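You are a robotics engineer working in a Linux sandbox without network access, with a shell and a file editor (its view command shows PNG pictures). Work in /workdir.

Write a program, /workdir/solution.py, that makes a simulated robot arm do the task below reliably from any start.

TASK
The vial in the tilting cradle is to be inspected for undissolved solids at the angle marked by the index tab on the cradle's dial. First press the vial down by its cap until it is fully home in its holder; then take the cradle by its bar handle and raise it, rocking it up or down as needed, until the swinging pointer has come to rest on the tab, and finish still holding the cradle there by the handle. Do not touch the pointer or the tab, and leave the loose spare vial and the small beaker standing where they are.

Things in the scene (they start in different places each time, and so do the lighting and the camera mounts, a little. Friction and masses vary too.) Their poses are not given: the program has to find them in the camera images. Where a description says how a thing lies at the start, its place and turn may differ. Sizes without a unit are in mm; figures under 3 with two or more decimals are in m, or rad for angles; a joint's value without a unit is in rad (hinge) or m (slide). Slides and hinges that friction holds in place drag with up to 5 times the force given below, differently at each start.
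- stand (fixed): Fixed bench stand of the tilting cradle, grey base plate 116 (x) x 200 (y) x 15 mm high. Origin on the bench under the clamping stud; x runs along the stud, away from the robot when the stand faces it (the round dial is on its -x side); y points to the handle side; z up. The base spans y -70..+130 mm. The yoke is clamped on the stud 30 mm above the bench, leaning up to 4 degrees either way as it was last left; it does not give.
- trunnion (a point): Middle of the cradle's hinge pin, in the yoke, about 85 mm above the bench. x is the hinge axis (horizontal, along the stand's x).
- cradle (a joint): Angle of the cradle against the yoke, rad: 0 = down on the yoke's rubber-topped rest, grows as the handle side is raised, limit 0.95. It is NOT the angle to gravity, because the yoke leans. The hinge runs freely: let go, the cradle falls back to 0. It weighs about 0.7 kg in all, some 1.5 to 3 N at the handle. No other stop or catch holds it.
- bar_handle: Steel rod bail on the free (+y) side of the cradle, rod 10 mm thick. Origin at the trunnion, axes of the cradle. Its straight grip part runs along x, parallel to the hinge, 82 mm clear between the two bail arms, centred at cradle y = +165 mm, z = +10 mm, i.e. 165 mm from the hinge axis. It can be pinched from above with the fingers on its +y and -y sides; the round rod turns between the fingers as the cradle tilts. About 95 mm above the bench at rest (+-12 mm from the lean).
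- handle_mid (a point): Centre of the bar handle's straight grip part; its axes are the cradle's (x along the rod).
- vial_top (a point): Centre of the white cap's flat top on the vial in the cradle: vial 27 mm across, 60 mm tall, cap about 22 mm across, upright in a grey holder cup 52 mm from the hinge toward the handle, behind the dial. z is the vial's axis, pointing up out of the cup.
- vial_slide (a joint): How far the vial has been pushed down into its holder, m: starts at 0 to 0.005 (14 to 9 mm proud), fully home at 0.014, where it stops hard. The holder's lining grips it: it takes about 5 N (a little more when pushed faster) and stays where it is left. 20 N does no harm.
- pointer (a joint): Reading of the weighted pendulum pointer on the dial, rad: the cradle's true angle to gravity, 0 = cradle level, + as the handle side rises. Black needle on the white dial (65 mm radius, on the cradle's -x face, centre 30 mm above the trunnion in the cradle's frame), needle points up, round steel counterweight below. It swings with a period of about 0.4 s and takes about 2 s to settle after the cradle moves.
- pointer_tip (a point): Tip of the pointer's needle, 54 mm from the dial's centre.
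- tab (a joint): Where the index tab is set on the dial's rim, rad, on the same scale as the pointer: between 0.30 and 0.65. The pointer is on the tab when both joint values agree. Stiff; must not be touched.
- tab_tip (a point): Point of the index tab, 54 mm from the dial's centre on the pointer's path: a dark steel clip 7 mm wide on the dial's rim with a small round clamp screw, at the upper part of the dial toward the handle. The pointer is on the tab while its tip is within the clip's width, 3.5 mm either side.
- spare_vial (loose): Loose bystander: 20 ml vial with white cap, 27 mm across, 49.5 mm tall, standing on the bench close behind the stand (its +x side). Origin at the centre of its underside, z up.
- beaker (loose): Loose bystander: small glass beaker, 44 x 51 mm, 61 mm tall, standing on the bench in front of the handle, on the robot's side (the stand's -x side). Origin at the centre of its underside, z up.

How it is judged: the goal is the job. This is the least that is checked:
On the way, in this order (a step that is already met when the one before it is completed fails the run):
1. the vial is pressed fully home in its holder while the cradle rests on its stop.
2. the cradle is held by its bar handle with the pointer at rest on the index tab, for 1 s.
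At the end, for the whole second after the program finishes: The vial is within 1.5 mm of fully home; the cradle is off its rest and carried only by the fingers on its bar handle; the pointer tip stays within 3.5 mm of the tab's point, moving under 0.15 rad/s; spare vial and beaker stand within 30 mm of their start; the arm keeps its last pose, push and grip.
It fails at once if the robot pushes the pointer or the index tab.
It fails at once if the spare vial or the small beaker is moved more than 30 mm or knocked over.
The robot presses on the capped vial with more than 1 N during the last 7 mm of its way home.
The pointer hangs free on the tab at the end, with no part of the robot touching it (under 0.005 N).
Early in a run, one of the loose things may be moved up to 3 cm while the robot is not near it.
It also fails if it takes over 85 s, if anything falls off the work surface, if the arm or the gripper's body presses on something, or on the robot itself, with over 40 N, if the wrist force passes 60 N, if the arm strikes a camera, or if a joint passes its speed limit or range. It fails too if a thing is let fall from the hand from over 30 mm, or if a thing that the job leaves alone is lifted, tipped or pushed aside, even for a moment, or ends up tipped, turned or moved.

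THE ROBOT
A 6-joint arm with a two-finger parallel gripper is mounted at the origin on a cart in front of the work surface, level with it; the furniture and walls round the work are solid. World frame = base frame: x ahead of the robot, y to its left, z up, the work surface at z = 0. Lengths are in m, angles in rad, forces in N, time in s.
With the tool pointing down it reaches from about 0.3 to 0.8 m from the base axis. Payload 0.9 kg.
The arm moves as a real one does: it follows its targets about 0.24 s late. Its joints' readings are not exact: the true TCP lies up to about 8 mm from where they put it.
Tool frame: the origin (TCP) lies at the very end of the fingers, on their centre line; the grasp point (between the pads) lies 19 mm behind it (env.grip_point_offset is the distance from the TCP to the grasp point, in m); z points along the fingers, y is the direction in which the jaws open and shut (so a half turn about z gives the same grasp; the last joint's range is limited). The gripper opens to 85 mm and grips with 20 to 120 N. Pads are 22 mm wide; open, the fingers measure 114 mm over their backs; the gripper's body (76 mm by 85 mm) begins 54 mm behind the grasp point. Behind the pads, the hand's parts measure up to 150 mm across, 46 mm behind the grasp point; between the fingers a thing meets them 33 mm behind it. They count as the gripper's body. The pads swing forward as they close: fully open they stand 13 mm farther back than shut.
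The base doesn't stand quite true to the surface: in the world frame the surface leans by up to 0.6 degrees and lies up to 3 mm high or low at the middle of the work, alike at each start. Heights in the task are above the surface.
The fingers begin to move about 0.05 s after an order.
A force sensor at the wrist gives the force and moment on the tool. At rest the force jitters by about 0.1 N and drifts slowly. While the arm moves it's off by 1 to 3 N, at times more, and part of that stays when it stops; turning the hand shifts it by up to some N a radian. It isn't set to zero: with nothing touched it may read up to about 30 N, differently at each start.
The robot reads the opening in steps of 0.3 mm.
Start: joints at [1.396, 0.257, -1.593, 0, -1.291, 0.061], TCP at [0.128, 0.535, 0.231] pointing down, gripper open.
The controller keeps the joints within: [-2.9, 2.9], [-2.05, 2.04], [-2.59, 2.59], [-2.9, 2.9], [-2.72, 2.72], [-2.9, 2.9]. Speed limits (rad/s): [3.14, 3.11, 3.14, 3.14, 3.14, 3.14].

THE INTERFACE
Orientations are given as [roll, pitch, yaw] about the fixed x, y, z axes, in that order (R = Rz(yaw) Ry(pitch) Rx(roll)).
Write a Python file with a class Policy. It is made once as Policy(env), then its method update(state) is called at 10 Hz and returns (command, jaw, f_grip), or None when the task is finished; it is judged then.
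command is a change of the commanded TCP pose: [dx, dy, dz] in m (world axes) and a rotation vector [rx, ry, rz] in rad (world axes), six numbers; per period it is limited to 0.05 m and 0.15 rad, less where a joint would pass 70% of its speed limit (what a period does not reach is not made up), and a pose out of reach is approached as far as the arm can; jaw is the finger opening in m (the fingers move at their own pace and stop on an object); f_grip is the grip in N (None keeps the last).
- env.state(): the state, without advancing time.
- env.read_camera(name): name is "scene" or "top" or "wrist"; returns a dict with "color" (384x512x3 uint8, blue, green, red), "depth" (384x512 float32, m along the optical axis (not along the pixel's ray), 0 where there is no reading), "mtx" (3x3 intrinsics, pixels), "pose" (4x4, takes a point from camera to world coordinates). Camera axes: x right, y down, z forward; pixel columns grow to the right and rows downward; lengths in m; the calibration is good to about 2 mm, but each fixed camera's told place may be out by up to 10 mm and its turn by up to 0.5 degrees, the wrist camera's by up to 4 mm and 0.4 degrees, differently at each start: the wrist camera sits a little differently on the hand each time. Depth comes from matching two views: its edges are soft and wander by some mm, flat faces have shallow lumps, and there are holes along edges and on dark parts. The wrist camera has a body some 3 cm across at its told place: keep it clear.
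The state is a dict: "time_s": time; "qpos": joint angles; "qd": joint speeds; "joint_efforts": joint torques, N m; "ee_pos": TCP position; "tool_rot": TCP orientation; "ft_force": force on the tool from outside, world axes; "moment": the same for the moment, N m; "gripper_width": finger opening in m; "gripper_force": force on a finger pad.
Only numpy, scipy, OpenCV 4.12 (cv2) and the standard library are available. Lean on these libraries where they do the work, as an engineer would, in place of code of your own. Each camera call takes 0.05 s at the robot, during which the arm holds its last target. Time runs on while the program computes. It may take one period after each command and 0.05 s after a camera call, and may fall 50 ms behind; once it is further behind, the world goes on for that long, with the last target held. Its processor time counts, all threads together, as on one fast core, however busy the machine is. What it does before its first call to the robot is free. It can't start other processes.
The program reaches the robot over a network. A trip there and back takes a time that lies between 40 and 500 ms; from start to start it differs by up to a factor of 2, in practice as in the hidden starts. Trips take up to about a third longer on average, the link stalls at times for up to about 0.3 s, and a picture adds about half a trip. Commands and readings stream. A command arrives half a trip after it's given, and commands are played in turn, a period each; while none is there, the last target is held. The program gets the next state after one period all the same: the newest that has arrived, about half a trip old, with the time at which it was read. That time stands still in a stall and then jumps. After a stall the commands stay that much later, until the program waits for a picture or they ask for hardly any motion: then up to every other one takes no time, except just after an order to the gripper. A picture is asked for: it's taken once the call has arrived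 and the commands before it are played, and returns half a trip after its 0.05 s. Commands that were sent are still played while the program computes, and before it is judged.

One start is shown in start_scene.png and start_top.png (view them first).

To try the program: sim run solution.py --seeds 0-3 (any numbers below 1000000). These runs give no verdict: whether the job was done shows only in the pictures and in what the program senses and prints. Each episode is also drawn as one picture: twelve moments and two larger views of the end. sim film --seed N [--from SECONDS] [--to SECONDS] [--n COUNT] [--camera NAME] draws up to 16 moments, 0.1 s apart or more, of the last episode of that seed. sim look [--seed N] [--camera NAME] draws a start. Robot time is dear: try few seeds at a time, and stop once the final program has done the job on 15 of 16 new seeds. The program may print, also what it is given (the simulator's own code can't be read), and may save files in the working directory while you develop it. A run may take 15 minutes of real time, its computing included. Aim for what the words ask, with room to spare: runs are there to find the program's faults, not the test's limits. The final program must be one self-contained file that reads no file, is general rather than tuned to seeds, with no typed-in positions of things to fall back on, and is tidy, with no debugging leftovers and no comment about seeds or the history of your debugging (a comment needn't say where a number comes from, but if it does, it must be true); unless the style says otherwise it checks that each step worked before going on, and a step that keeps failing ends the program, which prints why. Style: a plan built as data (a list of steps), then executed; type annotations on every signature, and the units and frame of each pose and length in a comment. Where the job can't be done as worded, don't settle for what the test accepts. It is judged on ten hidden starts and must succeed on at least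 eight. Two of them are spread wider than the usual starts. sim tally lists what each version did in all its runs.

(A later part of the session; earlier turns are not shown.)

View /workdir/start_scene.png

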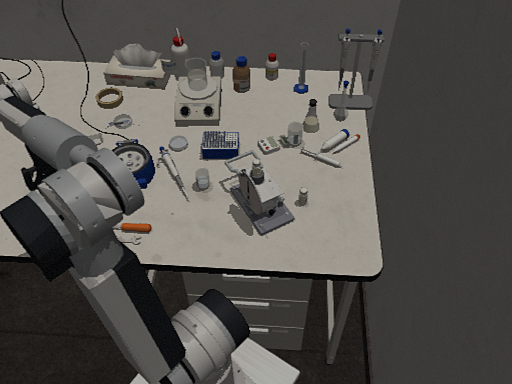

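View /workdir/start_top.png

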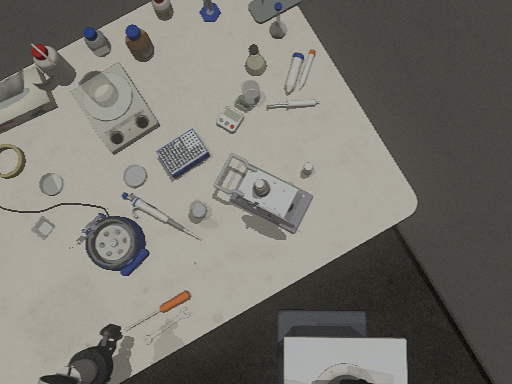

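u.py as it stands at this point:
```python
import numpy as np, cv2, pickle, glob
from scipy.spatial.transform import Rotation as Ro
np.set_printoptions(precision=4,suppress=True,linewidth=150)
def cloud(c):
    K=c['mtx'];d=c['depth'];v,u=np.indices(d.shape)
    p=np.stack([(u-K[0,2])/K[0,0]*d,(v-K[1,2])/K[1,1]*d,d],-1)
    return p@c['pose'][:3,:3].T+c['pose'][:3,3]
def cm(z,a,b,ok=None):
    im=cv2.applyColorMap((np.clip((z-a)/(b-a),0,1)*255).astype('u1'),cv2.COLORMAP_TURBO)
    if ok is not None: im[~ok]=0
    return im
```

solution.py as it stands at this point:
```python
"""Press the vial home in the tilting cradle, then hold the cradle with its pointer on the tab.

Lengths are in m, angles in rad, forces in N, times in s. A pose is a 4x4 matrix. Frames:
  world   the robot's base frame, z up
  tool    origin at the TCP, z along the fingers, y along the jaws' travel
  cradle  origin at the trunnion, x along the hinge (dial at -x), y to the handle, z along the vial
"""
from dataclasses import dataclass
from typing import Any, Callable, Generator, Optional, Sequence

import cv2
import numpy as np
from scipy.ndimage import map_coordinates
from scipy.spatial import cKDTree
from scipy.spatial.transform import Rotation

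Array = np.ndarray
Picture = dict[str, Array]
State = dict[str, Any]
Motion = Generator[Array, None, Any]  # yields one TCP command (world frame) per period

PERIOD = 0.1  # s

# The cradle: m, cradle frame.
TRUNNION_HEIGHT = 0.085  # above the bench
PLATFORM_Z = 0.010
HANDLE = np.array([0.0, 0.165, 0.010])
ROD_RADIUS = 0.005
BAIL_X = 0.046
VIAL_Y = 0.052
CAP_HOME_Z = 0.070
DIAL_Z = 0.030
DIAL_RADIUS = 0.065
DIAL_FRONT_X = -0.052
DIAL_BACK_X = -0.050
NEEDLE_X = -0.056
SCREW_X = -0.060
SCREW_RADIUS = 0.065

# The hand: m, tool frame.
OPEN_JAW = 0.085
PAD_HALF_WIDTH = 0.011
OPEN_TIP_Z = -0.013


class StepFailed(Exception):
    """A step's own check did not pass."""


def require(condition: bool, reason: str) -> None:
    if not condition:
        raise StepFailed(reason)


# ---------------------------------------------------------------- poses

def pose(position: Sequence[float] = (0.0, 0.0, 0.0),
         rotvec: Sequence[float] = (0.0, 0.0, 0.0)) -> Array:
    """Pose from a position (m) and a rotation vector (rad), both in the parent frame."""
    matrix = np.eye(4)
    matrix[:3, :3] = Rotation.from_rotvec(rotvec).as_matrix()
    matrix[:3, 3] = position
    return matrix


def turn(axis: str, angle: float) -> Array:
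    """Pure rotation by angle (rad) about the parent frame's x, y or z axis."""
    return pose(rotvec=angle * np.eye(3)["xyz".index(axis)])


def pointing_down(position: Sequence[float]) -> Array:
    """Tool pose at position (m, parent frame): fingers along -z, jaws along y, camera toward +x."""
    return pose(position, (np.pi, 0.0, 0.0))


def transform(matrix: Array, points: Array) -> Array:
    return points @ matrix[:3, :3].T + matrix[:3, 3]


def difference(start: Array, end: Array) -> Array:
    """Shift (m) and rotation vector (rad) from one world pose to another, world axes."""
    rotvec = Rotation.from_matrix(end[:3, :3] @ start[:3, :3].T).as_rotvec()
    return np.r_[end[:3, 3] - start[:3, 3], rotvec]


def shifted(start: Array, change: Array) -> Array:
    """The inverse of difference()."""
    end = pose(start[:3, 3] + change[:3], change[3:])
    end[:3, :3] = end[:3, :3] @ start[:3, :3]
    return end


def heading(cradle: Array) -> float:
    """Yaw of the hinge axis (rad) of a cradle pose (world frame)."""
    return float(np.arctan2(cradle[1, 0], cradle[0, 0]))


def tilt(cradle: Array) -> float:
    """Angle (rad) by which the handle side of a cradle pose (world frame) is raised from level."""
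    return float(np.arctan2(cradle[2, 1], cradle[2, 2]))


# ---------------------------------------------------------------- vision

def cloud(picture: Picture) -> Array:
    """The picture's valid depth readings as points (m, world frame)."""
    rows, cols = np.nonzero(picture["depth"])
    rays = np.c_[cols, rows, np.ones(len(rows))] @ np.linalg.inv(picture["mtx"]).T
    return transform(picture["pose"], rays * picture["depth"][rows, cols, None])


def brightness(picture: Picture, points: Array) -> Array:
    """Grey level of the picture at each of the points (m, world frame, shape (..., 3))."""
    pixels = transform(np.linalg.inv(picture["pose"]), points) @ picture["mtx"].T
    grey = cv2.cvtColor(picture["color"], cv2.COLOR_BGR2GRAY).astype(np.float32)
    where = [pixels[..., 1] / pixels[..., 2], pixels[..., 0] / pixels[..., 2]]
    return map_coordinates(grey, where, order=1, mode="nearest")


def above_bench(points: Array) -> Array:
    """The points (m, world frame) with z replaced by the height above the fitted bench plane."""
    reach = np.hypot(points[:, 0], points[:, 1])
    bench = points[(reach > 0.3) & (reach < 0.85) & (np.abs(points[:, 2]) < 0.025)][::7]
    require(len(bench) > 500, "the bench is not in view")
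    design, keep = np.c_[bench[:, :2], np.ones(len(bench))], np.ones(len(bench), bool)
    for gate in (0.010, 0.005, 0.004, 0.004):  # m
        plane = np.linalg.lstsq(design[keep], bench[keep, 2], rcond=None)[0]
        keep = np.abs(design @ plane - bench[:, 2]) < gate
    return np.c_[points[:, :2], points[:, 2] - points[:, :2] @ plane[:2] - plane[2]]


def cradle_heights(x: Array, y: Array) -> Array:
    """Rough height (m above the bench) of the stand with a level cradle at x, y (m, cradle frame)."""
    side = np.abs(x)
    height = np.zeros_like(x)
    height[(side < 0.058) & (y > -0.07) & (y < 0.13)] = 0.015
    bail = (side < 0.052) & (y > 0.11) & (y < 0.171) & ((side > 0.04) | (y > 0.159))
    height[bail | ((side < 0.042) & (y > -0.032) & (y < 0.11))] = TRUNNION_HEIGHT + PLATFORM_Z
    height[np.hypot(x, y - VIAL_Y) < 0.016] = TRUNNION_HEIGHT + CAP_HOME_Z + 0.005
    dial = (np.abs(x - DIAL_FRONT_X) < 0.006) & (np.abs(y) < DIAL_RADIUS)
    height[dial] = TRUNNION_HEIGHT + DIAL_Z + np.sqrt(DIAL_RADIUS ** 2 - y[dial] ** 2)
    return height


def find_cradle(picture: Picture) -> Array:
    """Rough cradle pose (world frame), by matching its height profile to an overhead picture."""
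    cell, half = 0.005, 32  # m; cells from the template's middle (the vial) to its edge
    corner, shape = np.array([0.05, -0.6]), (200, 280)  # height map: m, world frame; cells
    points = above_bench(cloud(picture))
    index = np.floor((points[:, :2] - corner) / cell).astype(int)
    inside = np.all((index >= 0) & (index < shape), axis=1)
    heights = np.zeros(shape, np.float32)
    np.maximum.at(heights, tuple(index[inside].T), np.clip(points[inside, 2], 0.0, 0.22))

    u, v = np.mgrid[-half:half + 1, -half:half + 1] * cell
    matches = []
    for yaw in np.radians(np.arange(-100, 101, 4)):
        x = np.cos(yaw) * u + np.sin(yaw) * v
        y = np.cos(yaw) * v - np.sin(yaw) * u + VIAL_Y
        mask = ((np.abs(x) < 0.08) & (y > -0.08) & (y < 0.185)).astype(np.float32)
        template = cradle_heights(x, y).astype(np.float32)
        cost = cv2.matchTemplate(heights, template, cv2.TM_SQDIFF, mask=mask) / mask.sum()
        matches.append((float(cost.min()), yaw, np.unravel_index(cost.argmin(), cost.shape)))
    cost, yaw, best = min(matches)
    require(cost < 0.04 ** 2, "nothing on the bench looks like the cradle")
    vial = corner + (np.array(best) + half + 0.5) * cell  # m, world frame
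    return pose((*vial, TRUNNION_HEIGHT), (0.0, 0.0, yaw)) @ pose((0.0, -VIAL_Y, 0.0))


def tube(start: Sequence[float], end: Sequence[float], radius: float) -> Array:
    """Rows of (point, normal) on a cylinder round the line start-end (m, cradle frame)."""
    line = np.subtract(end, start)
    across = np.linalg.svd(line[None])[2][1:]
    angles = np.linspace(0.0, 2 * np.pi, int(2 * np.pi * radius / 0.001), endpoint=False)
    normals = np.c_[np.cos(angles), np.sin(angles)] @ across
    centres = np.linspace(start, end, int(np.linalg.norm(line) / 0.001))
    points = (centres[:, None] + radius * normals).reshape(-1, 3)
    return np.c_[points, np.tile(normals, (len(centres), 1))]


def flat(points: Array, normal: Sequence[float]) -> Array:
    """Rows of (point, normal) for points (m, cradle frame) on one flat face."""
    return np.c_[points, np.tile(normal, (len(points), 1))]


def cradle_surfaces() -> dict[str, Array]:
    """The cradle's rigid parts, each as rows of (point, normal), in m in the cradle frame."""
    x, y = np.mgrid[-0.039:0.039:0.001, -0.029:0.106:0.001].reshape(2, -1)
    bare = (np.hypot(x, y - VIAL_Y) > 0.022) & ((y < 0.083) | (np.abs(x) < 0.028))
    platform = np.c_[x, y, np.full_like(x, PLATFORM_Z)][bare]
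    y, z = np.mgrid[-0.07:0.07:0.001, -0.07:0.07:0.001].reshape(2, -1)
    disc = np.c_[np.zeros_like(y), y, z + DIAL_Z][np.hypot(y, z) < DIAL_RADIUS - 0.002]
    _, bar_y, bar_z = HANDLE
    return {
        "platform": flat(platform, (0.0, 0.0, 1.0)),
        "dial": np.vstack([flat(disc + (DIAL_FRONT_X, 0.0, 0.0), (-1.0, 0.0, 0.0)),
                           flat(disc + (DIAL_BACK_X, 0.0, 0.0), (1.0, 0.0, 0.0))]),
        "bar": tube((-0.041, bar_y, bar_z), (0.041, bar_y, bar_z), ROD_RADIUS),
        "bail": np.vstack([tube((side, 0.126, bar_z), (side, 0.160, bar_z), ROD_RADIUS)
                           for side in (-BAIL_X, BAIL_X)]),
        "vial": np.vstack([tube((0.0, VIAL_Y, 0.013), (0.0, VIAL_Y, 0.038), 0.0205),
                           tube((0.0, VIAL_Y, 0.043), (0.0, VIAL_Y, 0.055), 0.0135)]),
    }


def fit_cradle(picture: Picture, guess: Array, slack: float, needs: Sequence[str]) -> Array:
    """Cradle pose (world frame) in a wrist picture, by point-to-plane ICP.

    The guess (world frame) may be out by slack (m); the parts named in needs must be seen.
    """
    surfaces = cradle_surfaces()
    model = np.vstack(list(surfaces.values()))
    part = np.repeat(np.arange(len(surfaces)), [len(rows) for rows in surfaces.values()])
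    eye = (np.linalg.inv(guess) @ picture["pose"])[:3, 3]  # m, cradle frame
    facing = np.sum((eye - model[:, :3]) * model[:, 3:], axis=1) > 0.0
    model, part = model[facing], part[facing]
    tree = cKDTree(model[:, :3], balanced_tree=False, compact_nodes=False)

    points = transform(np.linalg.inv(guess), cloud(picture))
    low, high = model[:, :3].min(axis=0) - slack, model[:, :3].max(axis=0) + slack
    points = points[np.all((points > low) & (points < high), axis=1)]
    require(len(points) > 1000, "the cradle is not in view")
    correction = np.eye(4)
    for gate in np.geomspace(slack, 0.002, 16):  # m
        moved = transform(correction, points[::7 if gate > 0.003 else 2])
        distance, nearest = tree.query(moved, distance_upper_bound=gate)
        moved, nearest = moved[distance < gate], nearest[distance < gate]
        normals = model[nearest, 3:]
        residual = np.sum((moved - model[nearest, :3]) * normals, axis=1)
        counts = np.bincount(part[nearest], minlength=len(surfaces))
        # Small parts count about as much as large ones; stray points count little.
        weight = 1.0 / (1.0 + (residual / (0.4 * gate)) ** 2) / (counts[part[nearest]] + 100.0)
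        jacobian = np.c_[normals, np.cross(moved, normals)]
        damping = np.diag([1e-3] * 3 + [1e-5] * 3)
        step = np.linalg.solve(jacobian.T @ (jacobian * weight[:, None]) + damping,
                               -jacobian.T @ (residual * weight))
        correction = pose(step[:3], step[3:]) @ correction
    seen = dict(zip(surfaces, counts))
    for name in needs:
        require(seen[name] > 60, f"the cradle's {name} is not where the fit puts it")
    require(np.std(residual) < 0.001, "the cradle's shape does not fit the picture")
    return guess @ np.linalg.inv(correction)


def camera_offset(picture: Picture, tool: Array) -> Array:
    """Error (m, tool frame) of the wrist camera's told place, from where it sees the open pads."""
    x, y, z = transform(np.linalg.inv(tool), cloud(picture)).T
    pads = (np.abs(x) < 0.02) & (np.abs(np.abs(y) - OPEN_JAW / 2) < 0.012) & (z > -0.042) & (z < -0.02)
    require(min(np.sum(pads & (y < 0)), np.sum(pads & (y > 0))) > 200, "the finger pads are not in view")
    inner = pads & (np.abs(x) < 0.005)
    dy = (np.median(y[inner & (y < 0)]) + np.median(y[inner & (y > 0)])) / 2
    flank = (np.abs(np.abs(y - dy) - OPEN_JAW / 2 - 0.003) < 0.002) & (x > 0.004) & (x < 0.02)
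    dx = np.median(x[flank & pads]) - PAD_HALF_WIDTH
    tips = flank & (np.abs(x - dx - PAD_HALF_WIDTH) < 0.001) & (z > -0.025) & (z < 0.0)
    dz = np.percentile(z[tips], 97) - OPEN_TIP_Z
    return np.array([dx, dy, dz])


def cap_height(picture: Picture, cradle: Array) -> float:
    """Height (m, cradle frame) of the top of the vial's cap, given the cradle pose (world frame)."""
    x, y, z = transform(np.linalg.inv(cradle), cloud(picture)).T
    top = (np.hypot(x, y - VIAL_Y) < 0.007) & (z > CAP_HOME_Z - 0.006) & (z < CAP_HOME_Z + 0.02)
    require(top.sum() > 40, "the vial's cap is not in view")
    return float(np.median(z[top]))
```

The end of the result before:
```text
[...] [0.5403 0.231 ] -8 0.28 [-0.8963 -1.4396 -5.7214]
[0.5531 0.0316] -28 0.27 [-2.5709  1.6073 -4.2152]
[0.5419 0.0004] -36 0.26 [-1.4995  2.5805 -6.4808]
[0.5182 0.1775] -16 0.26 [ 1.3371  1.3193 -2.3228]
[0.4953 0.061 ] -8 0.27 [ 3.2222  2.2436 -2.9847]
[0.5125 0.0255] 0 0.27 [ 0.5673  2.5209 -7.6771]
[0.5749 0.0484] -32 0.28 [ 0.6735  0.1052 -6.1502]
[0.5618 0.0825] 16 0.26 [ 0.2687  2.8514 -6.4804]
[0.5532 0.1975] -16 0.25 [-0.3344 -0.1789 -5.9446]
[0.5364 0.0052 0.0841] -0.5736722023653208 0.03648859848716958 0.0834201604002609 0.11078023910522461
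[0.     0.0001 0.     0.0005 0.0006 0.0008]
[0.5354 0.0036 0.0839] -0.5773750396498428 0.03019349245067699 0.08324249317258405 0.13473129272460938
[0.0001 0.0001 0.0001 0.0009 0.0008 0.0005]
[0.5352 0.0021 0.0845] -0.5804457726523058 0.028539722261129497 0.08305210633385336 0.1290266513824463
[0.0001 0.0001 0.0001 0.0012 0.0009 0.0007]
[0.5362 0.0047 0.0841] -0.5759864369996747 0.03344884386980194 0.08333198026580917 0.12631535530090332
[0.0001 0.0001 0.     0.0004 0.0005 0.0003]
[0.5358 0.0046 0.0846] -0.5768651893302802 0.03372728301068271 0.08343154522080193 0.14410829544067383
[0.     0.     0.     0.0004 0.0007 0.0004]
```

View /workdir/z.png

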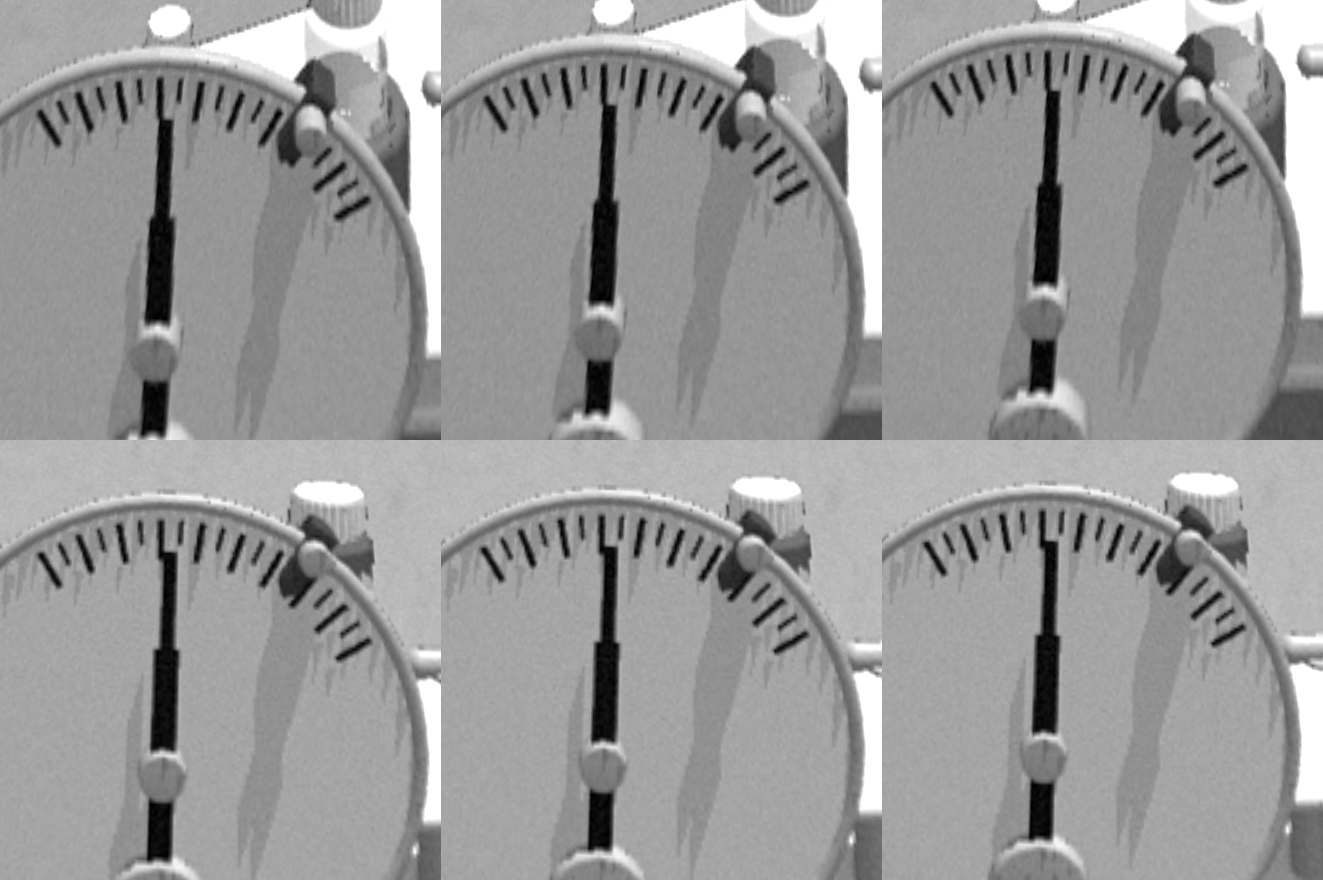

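```bash
cd /workdir; python3 - <<'E'
s=open('solution.py').read()
a=s.index('    tips = flank');b=s.index('def cap_height')
s=s[:a]+'    return np.array([dx, dy, 0.0])\n\n\n'+s[b:]
s=s.replace('OPEN_TIP_Z = -0.013\n','').replace('SCREW_X = -0.060\nSCREW_RADIUS = 0.065\n','')
s+='''

def needle_line(picture: Picture, cradle: Array) -> tuple[float, float]:
    """The needle's angle on the dial (rad) and its pivot's y (m, cradle frame), cradle at rest."""
    z, y = np.mgrid[0.010:0.048:0.001, -0.012:0.012:0.0002]  # m from the dial's centre
    grey = brightness(picture, transform(cradle, np.dstack([np.full_like(y, NEEDLE_X), y, z + DIAL_Z])))
    black, white = grey.min(axis=1, keepdims=True), np.median(grey, axis=1, keepdims=True)
    ink = np.clip(0.6 - (grey - black) / (white - black + 1.0), 0.0, 0.4)
    middle = np.sum(ink * y, axis=1) / ink.sum(axis=1)
    slope, pivot = np.polyfit(z[:, 0], middle, 1)
    straight = np.std(middle - slope * z[:, 0] - pivot) < 0.0005
    require(straight and abs(pivot) < 0.003, "the needle cannot be made out")
    return float(np.arctan(slope)), float(pivot)


def tab_angle(picture: Picture, cradle: Array, pivot_y: float) -> float:
    """The tab's angle on the dial (rad), from its clamp screw, which stands out of the rim."""
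    x, y, z = (transform(np.linalg.inv(cradle), cloud(picture)) - (DIAL_FRONT_X, pivot_y, DIAL_Z)).T
    angle = np.arctan2(y, z)
    screw = ((x < -0.005) & (x > -0.012) & (np.abs(np.hypot(y, z) - DIAL_RADIUS) < 0.007)
             & (angle > 0.18) & (angle < 0.77))
    require(screw.sum() >= 15, "the tab cannot be made out")
    screw &= np.abs(angle - np.median(angle[screw])) < 0.08
    return float(np.mean(angle[screw]))


# ---------------------------------------------------------------- motion

class Arm:
    """Keeps the commanded tool pose and turns moves into one command per period."""

    def __init__(self, state: State) -> None:
        self.state = state
        self.target = self.measured()  # commanded tool pose, world frame
        self.jaw = OPEN_JAW  # m

    def measured(self) -> Array:
        """Tool pose (world frame) in the newest state."""
        return pose(self.state["ee_pos"], Rotation.from_euler("xyz", self.state["tool_rot"]).as_rotvec())

    def step(self, target: Array) -> Motion:
        """Command a nearby tool pose (world frame) for one period."""
        change, self.target = difference(self.target, target), target
        yield change

    def wait(self, duration: float) -> Motion:
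        for _ in range(round(duration / PERIOD)):
            yield np.zeros(6)

    def follow(self, path: Callable[[float], Array], duration: float) -> Motion:
        """Ease along path, which maps 0..1 to a tool pose (world frame), in duration (s)."""
        for u in np.linspace(0.0, 1.0, int(np.ceil(duration / PERIOD)) + 1)[1:]:
            yield from self.step(path(u * u * (3.0 - 2.0 * u)))

    def glide(self, goal: Array, speed: float = 0.2) -> Motion:
        """Go straight to a tool pose (world frame) at a mean speed of at most speed (m/s)."""
        start, change = self.target, difference(self.target, goal)
        duration = max(np.linalg.norm(change[:3]) / speed, np.linalg.norm(change[3:]) / TURN_SPEED, 0.6)
        yield from self.follow(lambda u: shifted(start, u * change), duration)

    def settle(self) -> Motion:
        """Wait until the arm stands still; the result says whether it stands at its target."""
        for _ in range(25):
            yield from self.wait(PERIOD)
            error = difference(self.measured(), self.target)
            there = np.linalg.norm(error[:3]) < 0.002 and np.linalg.norm(error[3:]) < 0.01
            if there and np.abs(self.state["qd"]).max() < 0.01:
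                return True
        return bool(there)

    def move(self, goal: Array, speed: float = 0.2) -> Motion:
        """Glide through free space to a tool pose (world frame) and check that the arm got there."""
        for _ in range(2):
            yield from self.glide(goal, speed)
            if (yield from self.settle()):
                return
            self.target = self.measured()  # the controller drops what it could not reach
        raise StepFailed("the arm cannot reach its goal")

    def mean_force(self, duration: float) -> Motion:
        """Hold still for duration (s); the result is the mean force reading (N, world axes)."""
        readings = []
        for _ in range(round(duration / PERIOD)):
            yield from self.wait(PERIOD)
            readings.append(self.state["ft_force"])
        return np.mean(readings, axis=0)

    def set_jaw(self, opening: float) -> Motion:
        """Order an opening (m) and wait for the fingers to get there."""
        self.jaw = opening
        for _ in range(30):
            if abs(self.state["gripper_width"] - opening) < 0.002:
                return
            yield from self.wait(PERIOD)
        raise StepFailed("the fingers do not reach their opening")


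# ---------------------------------------------------------------- the task

@dataclass(frozen=True)
class Step:
    name: str
    action: Callable[[], Motion]
    tries: int


class Policy:
    def __init__(self, env: Any) -> None:
        self.env = env
        self.arm = Arm(env.state())
        self.camera_error = np.zeros(3)  # m, tool frame
        self.cradle = np.eye(4)  # cradle on its rest, world frame
        self.rise = 0.0  # rad from the rest to where the pointer is on the tab
        self.grasp = np.eye(4)  # tool pose on the handle, cradle frame
        self.lift = 0.0  # rad by which the hand has been swung about the hinge
        plan = [
            Step("find the cradle", self.locate, 3),
            Step("calibrate the wrist camera", self.calibrate, 3),
            Step("read the dial", self.read_dial, 3),
            Step("press the vial home", self.press_vial, 3),
            Step("grip the handle", self.grip_handle, 3),
            Step("raise the cradle", self.raise_cradle, 1),
            Step("bring the pointer to rest on the tab", self.trim, 4),
        ]
        self.commands = self.execute(plan)

    def update(self, state: State) -> Optional[tuple[Array, float, float]]:
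        self.arm.state = state
        command = next(self.commands, None)
        return None if command is None else (command, self.arm.jaw, GRIP_FORCE)

    def execute(self, plan: list[Step]) -> Motion:
        for step in plan:
            for attempt in range(1, step.tries + 1):
                try:
                    yield from step.action()
                    break
                except StepFailed as failure:
                    print(f"{step.name}, try {attempt} of {step.tries}: {failure}")
            else:
                print(f"Giving up: could not {step.name}.")
                return
        print("Done: the vial is home and the cradle is held at the tab's angle.")

    def wrist_picture(self) -> Picture:
        """A wrist picture whose pose (world frame) is corrected for the camera's mounting."""
        picture = dict(self.env.read_camera("wrist"))
        picture["pose"] = pose(-self.arm.target[:3, :3] @ self.camera_error) @ picture["pose"]
        return picture

    def locate(self) -> Motion:
        yield from self.arm.wait(PERIOD)
        self.cradle = find_cradle(self.env.read_camera("top"))

    def calibrate(self) -> Motion:
        yield from self.arm.wait(PERIOD)
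        self.camera_error = camera_offset(self.env.read_camera("wrist"), self.arm.measured())
        yield from self.arm.glide(pose((0.0, 0.0, 0.09)) @ self.arm.target)

    def dial_view(self) -> Array:
        """Tool pose (world frame) from which the wrist camera looks down at the dial's face."""
        yaw = heading(self.cradle)
        stand = pose(self.cradle[:3, 3], (0.0, 0.0, yaw))  # level frame at the trunnion
        skew = np.arctan2(stand[1, 3], stand[0, 3]) - yaw  # rad, of the arm's reach to the hinge
        # Rolling the hand brings the camera to the near side, whichever way the last joint has room.
        roll = np.radians(120.0 if skew > -0.15 else -120.0)
        hand = turn("z", 0.3 * skew) @ turn("y", np.radians(-30.0)) @ turn("z", roll) @ turn("x", np.pi)
        return stand @ pose((DIAL_FRONT_X, 0.0, 0.05)) @ hand @ pose(-DIAL_IN_TOOL)

    def read_dial(self) -> Motion:
        yield from self.arm.move(self.dial_view())
        picture = self.wrist_picture()
        self.cradle = fit_cradle(picture, self.cradle, 0.02, ("dial", "bar"))
        pointer, pivot_y = needle_line(picture, self.cradle)
        tab = tab_angle(picture, self.cradle, pivot_y)
        require(abs(pointer - tilt(self.cradle)) < 0.05, "the needle does not hang plumb")
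        require(0.27 < tab < 0.68, f"a tab at {tab:.2f} rad is off its scale")
        self.rise = tab - pointer
        print(f"pointer at {pointer:.3f} rad, tab at {tab:.3f} rad")

    def inspect_vial(self) -> Motion:
        """Look from above; the result is how far the vial stands proud of home (m)."""
        yield from self.arm.move(self.cradle @ pointing_down((0.0, VIAL_Y, 0.14)))
        picture = self.wrist_picture()
        self.cradle = fit_cradle(picture, self.cradle, 0.008, ("platform", "bar", "vial"))
        return cap_height(picture, self.cradle) - CAP_HOME_Z

    def press_vial(self) -> Motion:
        arm = self.arm
        arm.jaw = PRESS_JAW
        proud = yield from self.inspect_vial()
        yield from arm.set_jaw(PRESS_JAW)
        z = CAP_HOME_Z + proud + 0.006  # m, cradle frame
        yield from arm.move(self.cradle @ pointing_down((0.0, VIAL_Y, z)), 0.08)
        zero = yield from arm.mean_force(0.3)
        while z > CAP_HOME_Z - 0.008 and (arm.state["ft_force"] - zero) @ self.cradle[:3, 2] < 24:
            z -= 0.0002
            yield from arm.step(self.cradle @ pointing_down((0.0, VIAL_Y, z)))
        yield from arm.wait(1.0)
        left = yield from self.inspect_vial()
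        print(f"vial stood {proud * 1e3:.1f} mm proud, now {left * 1e3:.1f} mm")
        require(left < 0.0012, "the vial is not home")

    def grip_handle(self) -> Motion:
        arm = self.arm
        # The hand leans outward, which keeps the cradle in the wrist camera's view.
        self.grasp = (pose(HANDLE) @ turn("x", -GRASP_LEAN)
                      @ pointing_down((0.0, 0.0, -self.env.grip_point_offset)))
        yield from arm.set_jaw(APPROACH_JAW)
        yield from arm.move(self.cradle @ self.grasp @ pose((0.0, 0.0, -0.06)))
        self.cradle = fit_cradle(self.wrist_picture(), self.cradle, 0.008, ("platform", "bar", "vial"))
        yield from arm.move(self.cradle @ self.grasp, 0.06)
        self.free_force = yield from arm.mean_force(0.3)
        arm.jaw = 0.0
        for _ in range(30):
            yield from arm.wait(PERIOD)
            if arm.state["gripper_width"] < 2 * ROD_RADIUS + 0.003 and arm.state["gripper_force"] > 5.0:
                break
        yield from arm.wait(0.4)
        require(abs(arm.state["gripper_width"] - 2 * ROD_RADIUS) < 0.003, "the bar is not between the pads")

    def swing(self, lift: float) -> Motion:
        """Carry the handle round the hinge to lift (rad from the rest), then let the pointer settle."""
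        start, self.lift = self.lift, lift
        duration = 1.0 + abs(lift - start) / SWING_SPEED
        yield from self.arm.follow(
            lambda u: self.cradle @ turn("x", start + u * (lift - start)) @ self.grasp, duration)
        yield from self.arm.wait(2.0)

    def raise_cradle(self) -> Motion:
        yield from self.swing(self.rise)

    def trim(self) -> Motion:
        held = fit_cradle(self.wrist_picture(), self.cradle @ turn("x", self.lift), 0.008, ("platform", "vial"))
        error = tilt(held) - tilt(self.cradle) - self.rise
        print(f"pointer {error:+.3f} rad from the tab")
        if abs(error) > 0.012:
            yield from self.swing(self.lift - error)
            raise StepFailed("off")
'''
s=s.replace('PAD_HALF_WIDTH = 0.011\n','''PRESS_JAW = 0.003
APPROACH_JAW = 0.036
PAD_HALF_WIDTH = 0.011
DIAL_IN_TOOL = np.array([0.030, -0.008, 0.106])  # where the dial is put for a clear view of it

GRIP_FORCE = 25.0  # N
GRASP_LEAN = 0.3  # rad
TURN_SPEED = 0.55  # rad/s, mean, of the hand in free moves
SWING_SPEED = 0.2  # rad/s, mean, of the cradle
''')
open('solution.py','w').write(s)
E
cat > wrap.py <<'E'

# ---- development wrapper
import pickle, os, time as _t
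_P = Policy
class _Env:
    def __init__(s, env, own): s.e=env; s.grip_point_offset=env.grip_point_offset; s.own=own
    def state(s): return s.e.state()
    def read_camera(s, n):
        c=s.e.read_camera(n); s.own.pics.append((n,c,s.own.arm.target.copy(),s.own.cradle.copy(),len(s.own.log))); return c
class Policy(_P):
    def __init__(s, env):
        s.pics=[]; s.log=[]; s.raw=env; super().__init__(_Env(env,s))
    def update(s, st):
        s.log.append((st,s.arm.target.copy(),s.cradle.copy()))
        r=super().update(st)
        if r is None:
            end={n:s.raw.read_camera(n) for n in ('scene','top','wrist')}
            f='/workdir/d/r_%d_%d.pkl'%(_t.time()%1e6,os.getpid()); print(f, 'yaw %.0f'%np.degrees(heading(s.cradle)), s.cradle[:2,3].round(3), 'cam', (s.camera_error*1e3).round(1))
            pickle.dump(dict(pics=s.pics,log=s.log,end=end,cam=s.camera_error,cradle=s.cradle,rise=s.rise,lift=s.lift),open(f,'wb'))
        return r
E
cat solution.py wrap.py > dev.py; sim run dev.py --seeds 0-1
```

```text
seed 0: ran (54.63 s, 0.57 s of it while the program computed)
  peaks (forces smoothed over 0.04 s; joint_speed as a share of its limit): {'wrist_N': 33.15, 'joint_speed': 0.2}
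  printed:
    pointer at 0.040 rad, tab at 0.608 rad
    vial stood 13.4 mm proud, now 2.5 mm
    press the vial home, try 1 of 3: the vial is not home
    vial stood 2.4 mm proud, now 2.4 mm
    press the vial home, try 2 of 3: the vial is not home
    vial stood 2.5 mm proud, now 2.5 mm
    press the vial home, try 3 of 3: the vial is not home
    Giving up: could not press the vial home.
    /workdir/d/r_221388_1389.pkl yaw -32 [0.535 0.005] cam [-1.7  2.6  0. ]
seed 1: ran (52.83 s, 0.57 s of it while the program computed)
  peaks (forces smoothed over 0.04 s; joint_speed as a share of its limit): {'wrist_N': 30.58, 'joint_speed': 0.23}
  printed:
    pointer at -0.029 rad, tab at 0.440 rad
    vial stood 12.4 mm proud, now 2.5 mm
    press the vial home, try 1 of 3: the vial is not home
    vial stood 2.4 mm proud, now 2.5 mm
    press the vial home, try 2 of 3: the vial is not home
    vial stood 2.4 mm proud, now 2.5 mm
    press the vial home, try 3 of 3: the vial is not home
    Giving up: could not press the vial home.
    /workdir/d/r_221385_1390.pkl yaw -8 [0.539 0.218] cam [-1.1 -1.4  0. ]
seed 0 drawn, picture: /workdir/pics/film_21_0.png
seed 1 drawn, picture: /workdir/pics/film_21_1.png
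2 run
```

```bash
cd /workdir; cat > pf.py <<'E'
from u import *
import sys,solution as S
for f in sys.argv[1:]:
    d=pickle.load(open(f,'rb'));print(f);z0=None;n=0
    for i,(st,tg,cr) in enumerate(d['log']):
        I=np.linalg.inv(cr);a=S.transform(I,st['ee_pos']);b=S.transform(I,tg[:3,3])
        if abs(b[1]-.052)<.002 and b[2]<.092:
            if z0 is None:z0=st['ft_force']
            n+=1
            if n<135 and (n%3==0 or (st['ft_force']-z0)[2]>12):print('%.2f cmd %.1f meas %.1f'%(st['time_s'],b[2]*1e3,a[2]*1e3),((st['ft_force']-z0)@cr[:3,:3]).round(1),st['gripper_width'])
E
python3 pf.py d/r_221388_1389.pkl d/r_221385_1390.pkl
```

View /workdir/pics/film_21_0.png

```text
d/r_221388_1389.pkl
12.27 cmd 89.4 meas 107.3 [-0.9  0.  -0.3] 0.0031199999999999995
12.55 cmd 89.4 meas 92.2 [-0.5  0.3  0.3] 0.0031199999999999995
12.87 cmd 89.4 meas 90.3 [-0.4  0.1  0.1] 0.0031199999999999995
13.16 cmd 89.2 meas 90.0 [-0.2  0.1  0.2] 0.0031199999999999995
13.45 cmd 88.6 meas 89.9 [-0.5  0.1  0.3] 0.0031199999999999995
13.77 cmd 88.0 meas 89.5 [-0.4  0.1  0.3] 0.0031199999999999995
14.06 cmd 87.4 meas 88.9 [-0.6  0.2  0.2] 0.0031199999999999995
14.37 cmd 86.8 meas 88.3 [-0.7  0.   0.2] 0.0031199999999999995
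14.66 cmd 86.2 meas 87.7 [-0.6 -0.2  0. ] 0.0031199999999999995
14.97 cmd 85.6 meas 87.1 [-0.4 -0.1  0.2] 0.0031199999999999995
15.24 cmd 85.0 meas 86.6 [-0.3  0.2  0.1] 0.0031199999999999995
15.56 cmd 84.4 meas 85.9 [-0.3 -0.5  0.2] 0.0031199999999999995
15.86 cmd 83.8 meas 85.3 [-0.4 -0.  -0. ] 0.0031199999999999995
16.17 cmd 83.2 meas 84.7 [-0.4  0.1  0.1] 0.0031199999999999995
16.40 cmd 82.6 meas 84.3 [-0.7 -0.2  0.1] 0.0031199999999999995
16.77 cmd 82.0 meas 83.5 [-0.6 -0.1 -0. ] 0.0031199999999999995
17.05 cmd 81.4 meas 83.0 [-0.2 -0.   0.1] 0.0031199999999999995
17.37 cmd 80.8 meas 82.6 [-0.3 -1.4  2.4] 0.0031199999999999995
17.66 cmd 80.2 meas 82.1 [-0.6 -2.5  4.8] 0.0031199999999999995
17.97 cmd 79.6 meas 81.2 [ 0.1 -2.8  5. ] 0.0031199999999999995
18.27 cmd 79.0 meas 80.6 [ 0.5 -2.8  4.8] 0.0031199999999999995
18.57 cmd 78.4 meas 79.9 [ 0.8 -2.9  5.2] 0.0031199999999999995
18.84 cmd 77.8 meas 79.4 [ 0.8 -3.   4.7] 0.0031199999999999995
19.16 cmd 77.2 meas 78.8 [ 1.2 -3.   5.1] 0.0031199999999999995
19.43 cmd 76.6 meas 78.2 [ 1.1 -2.8  5. ] 0.0031199999999999995
19.76 cmd 76.0 meas 77.6 [ 1.3 -2.6  4.9] 0.0031199999999999995
20.05 cmd 75.4 meas 77.0 [ 1.2 -2.8  4.9] 0.0031199999999999995
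20.37 cmd 74.8 meas 76.3 [ 1.4 -2.8  5.3] 0.0031199999999999995
20.67 cmd 74.2 meas 75.7 [ 1.6 -2.4  4.9] 0.0031199999999999995
20.97 cmd 73.6 meas 75.1 [ 1.6 -2.6  4.8] 0.0031199999999999995
21.27 cmd 73.0 meas 74.5 [ 1.4 -2.4  5.2] 0.0031199999999999995
21.56 cmd 72.4 meas 73.9 [ 1.5 -2.7  5.1] 0.0031199999999999995
21.85 cmd 71.8 meas 73.4 [ 2.  -2.6  5.2] 0.0031199999999999995
22.15 cmd 71.2 meas 72.8 [ 1.6 -2.9  4.9] 0.0031199999999999995
22.47 cmd 70.6 meas 72.1 [ 1.7 -2.9  4.9] 0.0031199999999999995
22.76 cmd 70.0 meas 71.6 [ 1.9 -3.5  5.7] 0.0031199999999999995
23.07 cmd 69.4 meas 71.6 [ 1.4 -4.3  8.6] 0.0031199999999999995
23.36 cmd 68.8 meas 71.5 [ 0.9 -4.7 12.4] 0.0031199999999999995
23.43 cmd 68.6 meas 71.5 [ 0.5 -4.9 12.6] 0.0031199999999999995
23.52 cmd 68.4 meas 71.5 [ 0.2 -5.  12.7] 0.0031199999999999995
23.66 cmd 68.2 meas 71.5 [-0.2 -5.5 14.7] 0.0031199999999999995
23.76 cmd 68.0 meas 71.5 [-0.3 -5.6 15.4] 0.0031199999999999995
23.85 cmd 67.8 meas 71.5 [-0.6 -5.8 16.2] 0.0031199999999999995
23.97 cmd 67.6 meas 71.4 [-1.  -6.1 19.4] 0.0031199999999999995
24.05 cmd 67.4 meas 71.4 [-1.  -6.1 20. ] 0.0031199999999999995
24.06 cmd 67.2 meas 71.4 [-1.1 -6.3 20.1] 0.0031199999999999995
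24.06 cmd 67.0 meas 71.4 [-1.1 -6.3 20.1] 0.0031199999999999995
24.37 cmd 66.8 meas 71.4 [-2.1 -6.7 23.9] 0.0031199999999999995
24.42 cmd 66.6 meas 71.4 [-2.2 -7.1 24.1] 0.0031199999999999995
24.54 cmd 66.4 meas 71.4 [-2.2 -7.1 24. ] 0.0031199999999999995
24.67 cmd 66.2 meas 71.4 [-3.1 -7.7 24.8] 0.0031199999999999995
24.75 cmd 66.2 meas 71.3 [-3.5 -8.1 28.2] 0.0031199999999999995
24.83 cmd 66.2 meas 71.3 [-3.9 -8.1 28.4] 0.0031199999999999995
24.94 cmd 66.2 meas 71.3 [-4.  -8.4 28.4] 0.0031199999999999995
25.07 cmd 66.2 meas 71.3 [-4.5 -8.5 31.2] 0.0031199999999999995
25.15 cmd 66.2 meas 71.3 [-4.5 -8.7 31.6] 0.0031199999999999995
25.27 cmd 66.2 meas 71.3 [-4.5 -8.8 31.6] 0.0031199999999999995
25.36 cmd 66.2 meas 71.3 [-4.4 -8.6 31.6] 0.0031199999999999995
d/r_221385_1390.pkl
11.38 cmd 88.4 meas 112.8 [-0.1  0.1  0.7] 0.0031199999999999995
11.68 cmd 88.4 meas 92.3 [-0.4 -0.5 -0.3] 0.0031199999999999995
11.98 cmd 88.4 meas 89.5 [ 0.1 -0.2  0.1] 0.0031199999999999995
12.28 cmd 88.4 meas 89.0 [ 0.  -0.   0.2] 0.0031199999999999995
12.54 cmd 87.8 meas 89.0 [-0.2 -0.1  0.2] 0.0031199999999999995
12.88 cmd 87.2 meas 88.6 [-0.1  0.2  0.3] 0.0031199999999999995
13.18 cmd 86.6 meas 88.1 [-0.1  0.1  0.4] 0.0031199999999999995
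13.47 cmd 86.0 meas 87.5 [-0.3 -0.   0.5] 0.0031199999999999995
13.78 cmd 85.4 meas 86.9 [-0.1  0.2  0.3] 0.0031199999999999995
14.07 cmd 84.8 meas 86.3 [-0.1  0.4  0.4] 0.0031199999999999995
14.38 cmd 84.2 meas 85.7 [-0.3  0.3  0.4] 0.0031199999999999995
14.68 cmd 83.6 meas 85.1 [-0.2  0.3  0.2] 0.0031199999999999995
14.97 cmd 83.0 meas 84.5 [-0.1  0.2  0.4] 0.0031199999999999995
15.28 cmd 82.4 meas 83.9 [-0.3  0.  -0. ] 0.0031199999999999995
15.53 cmd 81.8 meas 83.4 [-0.2  0.1  0.1] 0.0031199999999999995
15.85 cmd 81.2 meas 82.7 [-0.3  0.2  0.3] 0.0031199999999999995
16.18 cmd 80.6 meas 82.2 [-0.5 -0.1  1.4] 0.0031199999999999995
16.48 cmd 80.0 meas 82.1 [-1.7 -1.3  5.9] 0.0031199999999999995
16.75 cmd 79.4 meas 82.1 [-2.6 -1.5  8.7] 0.0031199999999999995
17.07 cmd 78.8 meas 82.1 [-3.2 -2.3 11.4] 0.0031199999999999995
17.18 cmd 78.6 meas 82.0 [-3.5 -2.2 11.9] 0.0031199999999999995
17.38 cmd 78.2 meas 81.8 [-3.4 -2.3 11.7] 0.0031199999999999995
17.48 cmd 78.0 meas 81.6 [-3.2 -2.2 12. ] 0.0031199999999999995
17.58 cmd 77.8 meas 81.2 [-2.9 -2.2 11.9] 0.0031199999999999995
17.66 cmd 77.6 meas 81.1 [-3.3 -2.3 11.8] 0.0031199999999999995
17.77 cmd 77.4 meas 80.9 [-3.1 -2.2 12. ] 0.0031199999999999995
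17.88 cmd 77.2 meas 80.7 [-3.  -2.4 12. ] 0.0031199999999999995
17.95 cmd 77.0 meas 80.5 [-3.1 -2.1 12. ] 0.0031199999999999995
18.04 cmd 76.8 meas 80.3 [-3.1 -2.2 11.9] 0.0031199999999999995
18.18 cmd 76.6 meas 80.1 [-2.9 -2.5 12. ] 0.0031199999999999995
18.27 cmd 76.4 meas 79.8 [-2.7 -2.5 12. ] 0.0031199999999999995
18.38 cmd 76.2 meas 79.7 [-2.8 -2.6 12.3] 0.0031199999999999995
18.48 cmd 76.0 meas 79.4 [-3.  -2.6 12.1] 0.0031199999999999995
18.57 cmd 75.8 meas 79.3 [-3.1 -2.6 12.3] 0.0031199999999999995
18.65 cmd 75.6 meas 79.1 [-2.8 -2.5 12. ] 0.0031199999999999995
18.77 cmd 75.4 meas 78.9 [-2.6 -2.4 12.1] 0.0031199999999999995
18.86 cmd 75.2 meas 78.7 [-2.7 -2.9 12.1] 0.0031199999999999995
18.98 cmd 75.0 meas 78.4 [-2.7 -2.9 11.9] 0.0031199999999999995
19.07 cmd 74.8 meas 78.3 [-2.5 -3.1 11.9] 0.0031199999999999995
19.17 cmd 74.6 meas 78.1 [-2.7 -3.2 12. ] 0.0031199999999999995
19.27 cmd 74.4 meas 77.9 [-2.6 -3.2 11.9] 0.0031199999999999995
19.38 cmd 74.2 meas 77.6 [-2.5 -3.1 12. ] 0.0031199999999999995
19.48 cmd 74.0 meas 77.4 [-2.3 -3.3 11.8] 0.0031199999999999995
19.57 cmd 73.8 meas 77.3 [-2.4 -3.1 12. ] 0.0031199999999999995
19.68 cmd 73.6 meas 77.0 [-2.9 -2.9 12.1] 0.0031199999999999995
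19.77 cmd 73.4 meas 76.9 [-3.1 -2.5 11.7] 0.0031199999999999995
19.97 cmd 73.0 meas 76.5 [-2.9 -2.2 11.9] 0.0031199999999999995
20.08 cmd 72.8 meas 76.2 [-3.1 -2.5 11.9] 0.0031199999999999995
20.38 cmd 72.2 meas 75.6 [-3.  -2.7 11.9] 0.0031199999999999995
20.67 cmd 71.6 meas 75.1 [-2.8 -2.6 11.7] 0.0031199999999999995
20.77 cmd 71.4 meas 74.9 [-2.9 -2.6 12. ] 0.0031199999999999995
20.87 cmd 71.2 meas 74.7 [-2.7 -3.  12. ] 0.0031199999999999995
20.97 cmd 71.0 meas 74.5 [-2.6 -2.6 11.9] 0.0031199999999999995
21.07 cmd 70.8 meas 74.3 [-2.9 -2.9 12. ] 0.0031199999999999995
21.27 cmd 70.4 meas 73.9 [-2.3 -2.8 11.8] 0.0031199999999999995
21.48 cmd 70.0 meas 73.5 [-2.6 -2.6 12.1] 0.0031199999999999995
21.57 cmd 69.8 meas 73.3 [-2.8 -2.8 12. ] 0.0031199999999999995
21.68 cmd 69.6 meas 73.1 [-2.6 -2.8 12. ] 0.0031199999999999995
21.77 cmd 69.4 meas 72.9 [-2.6 -2.8 12.1] 0.0031199999999999995
21.88 cmd 69.2 meas 72.6 [-2.5 -2.7 12. ] 0.0031199999999999995
21.97 cmd 69.0 meas 72.5 [-2.6 -2.8 11.9] 0.0031199999999999995
22.07 cmd 68.8 meas 72.3 [-2.4 -2.8 12.1] 0.0031199999999999995
22.18 cmd 68.6 meas 72.2 [-2.8 -3.  13.1] 0.0031199999999999995
22.27 cmd 68.4 meas 72.2 [-2.8 -3.4 13.6] 0.0031199999999999995
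22.37 cmd 68.2 meas 72.2 [-3.3 -3.3 15.3] 0.0031199999999999995
22.48 cmd 68.0 meas 72.2 [-3.5 -3.4 15.4] 0.0031199999999999995
22.57 cmd 67.8 meas 72.2 [-3.8 -3.6 16.5] 0.0031199999999999995
22.66 cmd 67.6 meas 72.2 [-4.  -3.9 17.5] 0.0031199999999999995
22.78 cmd 67.4 meas 72.2 [-4.3 -4.1 18.2] 0.0031199999999999995
22.88 cmd 67.2 meas 72.1 [-4.5 -4.2 19.6] 0.0031199999999999995
22.98 cmd 67.0 meas 72.1 [-4.8 -4.6 19.4] 0.0031199999999999995
23.07 cmd 66.8 meas 72.1 [-5.1 -4.3 21.6] 0.0031199999999999995
23.15 cmd 66.6 meas 72.1 [-5.5 -4.8 21.7] 0.0031199999999999995
23.27 cmd 66.4 meas 72.1 [-5.5 -4.8 23.4] 0.0031199999999999995
23.37 cmd 66.2 meas 72.1 [-5.7 -5.3 23.6] 0.0031199999999999995
23.48 cmd 66.0 meas 72.1 [-6.  -5.3 25.3] 0.0031199999999999995
23.57 cmd 66.0 meas 72.1 [-6.1 -5.5 25.6] 0.0031199999999999995
23.68 cmd 66.0 meas 72.1 [-6.7 -5.8 25.8] 0.0031199999999999995
23.75 cmd 66.0 meas 72.0 [-6.7 -5.7 27.5] 0.0031199999999999995
23.88 cmd 66.0 meas 72.0 [-6.9 -5.9 27.6] 0.0031199999999999995
23.98 cmd 66.0 meas 72.0 [-7.1 -5.9 27.6] 0.0031199999999999995
24.07 cmd 66.0 meas 72.0 [-6.9 -6.1 27.7] 0.0031199999999999995
24.18 cmd 66.0 meas 72.0 [-7.  -6.2 29.3] 0.0031199999999999995
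24.28 cmd 66.0 meas 72.0 [-7.2 -6.1 29.2] 0.0031199999999999995
24.38 cmd 66.0 meas 72.0 [-7.1 -6.  28.9] 0.0031199999999999995
24.48 cmd 66.0 meas 72.0 [-7.1 -6.3 29. ] 0.0031199999999999995
```

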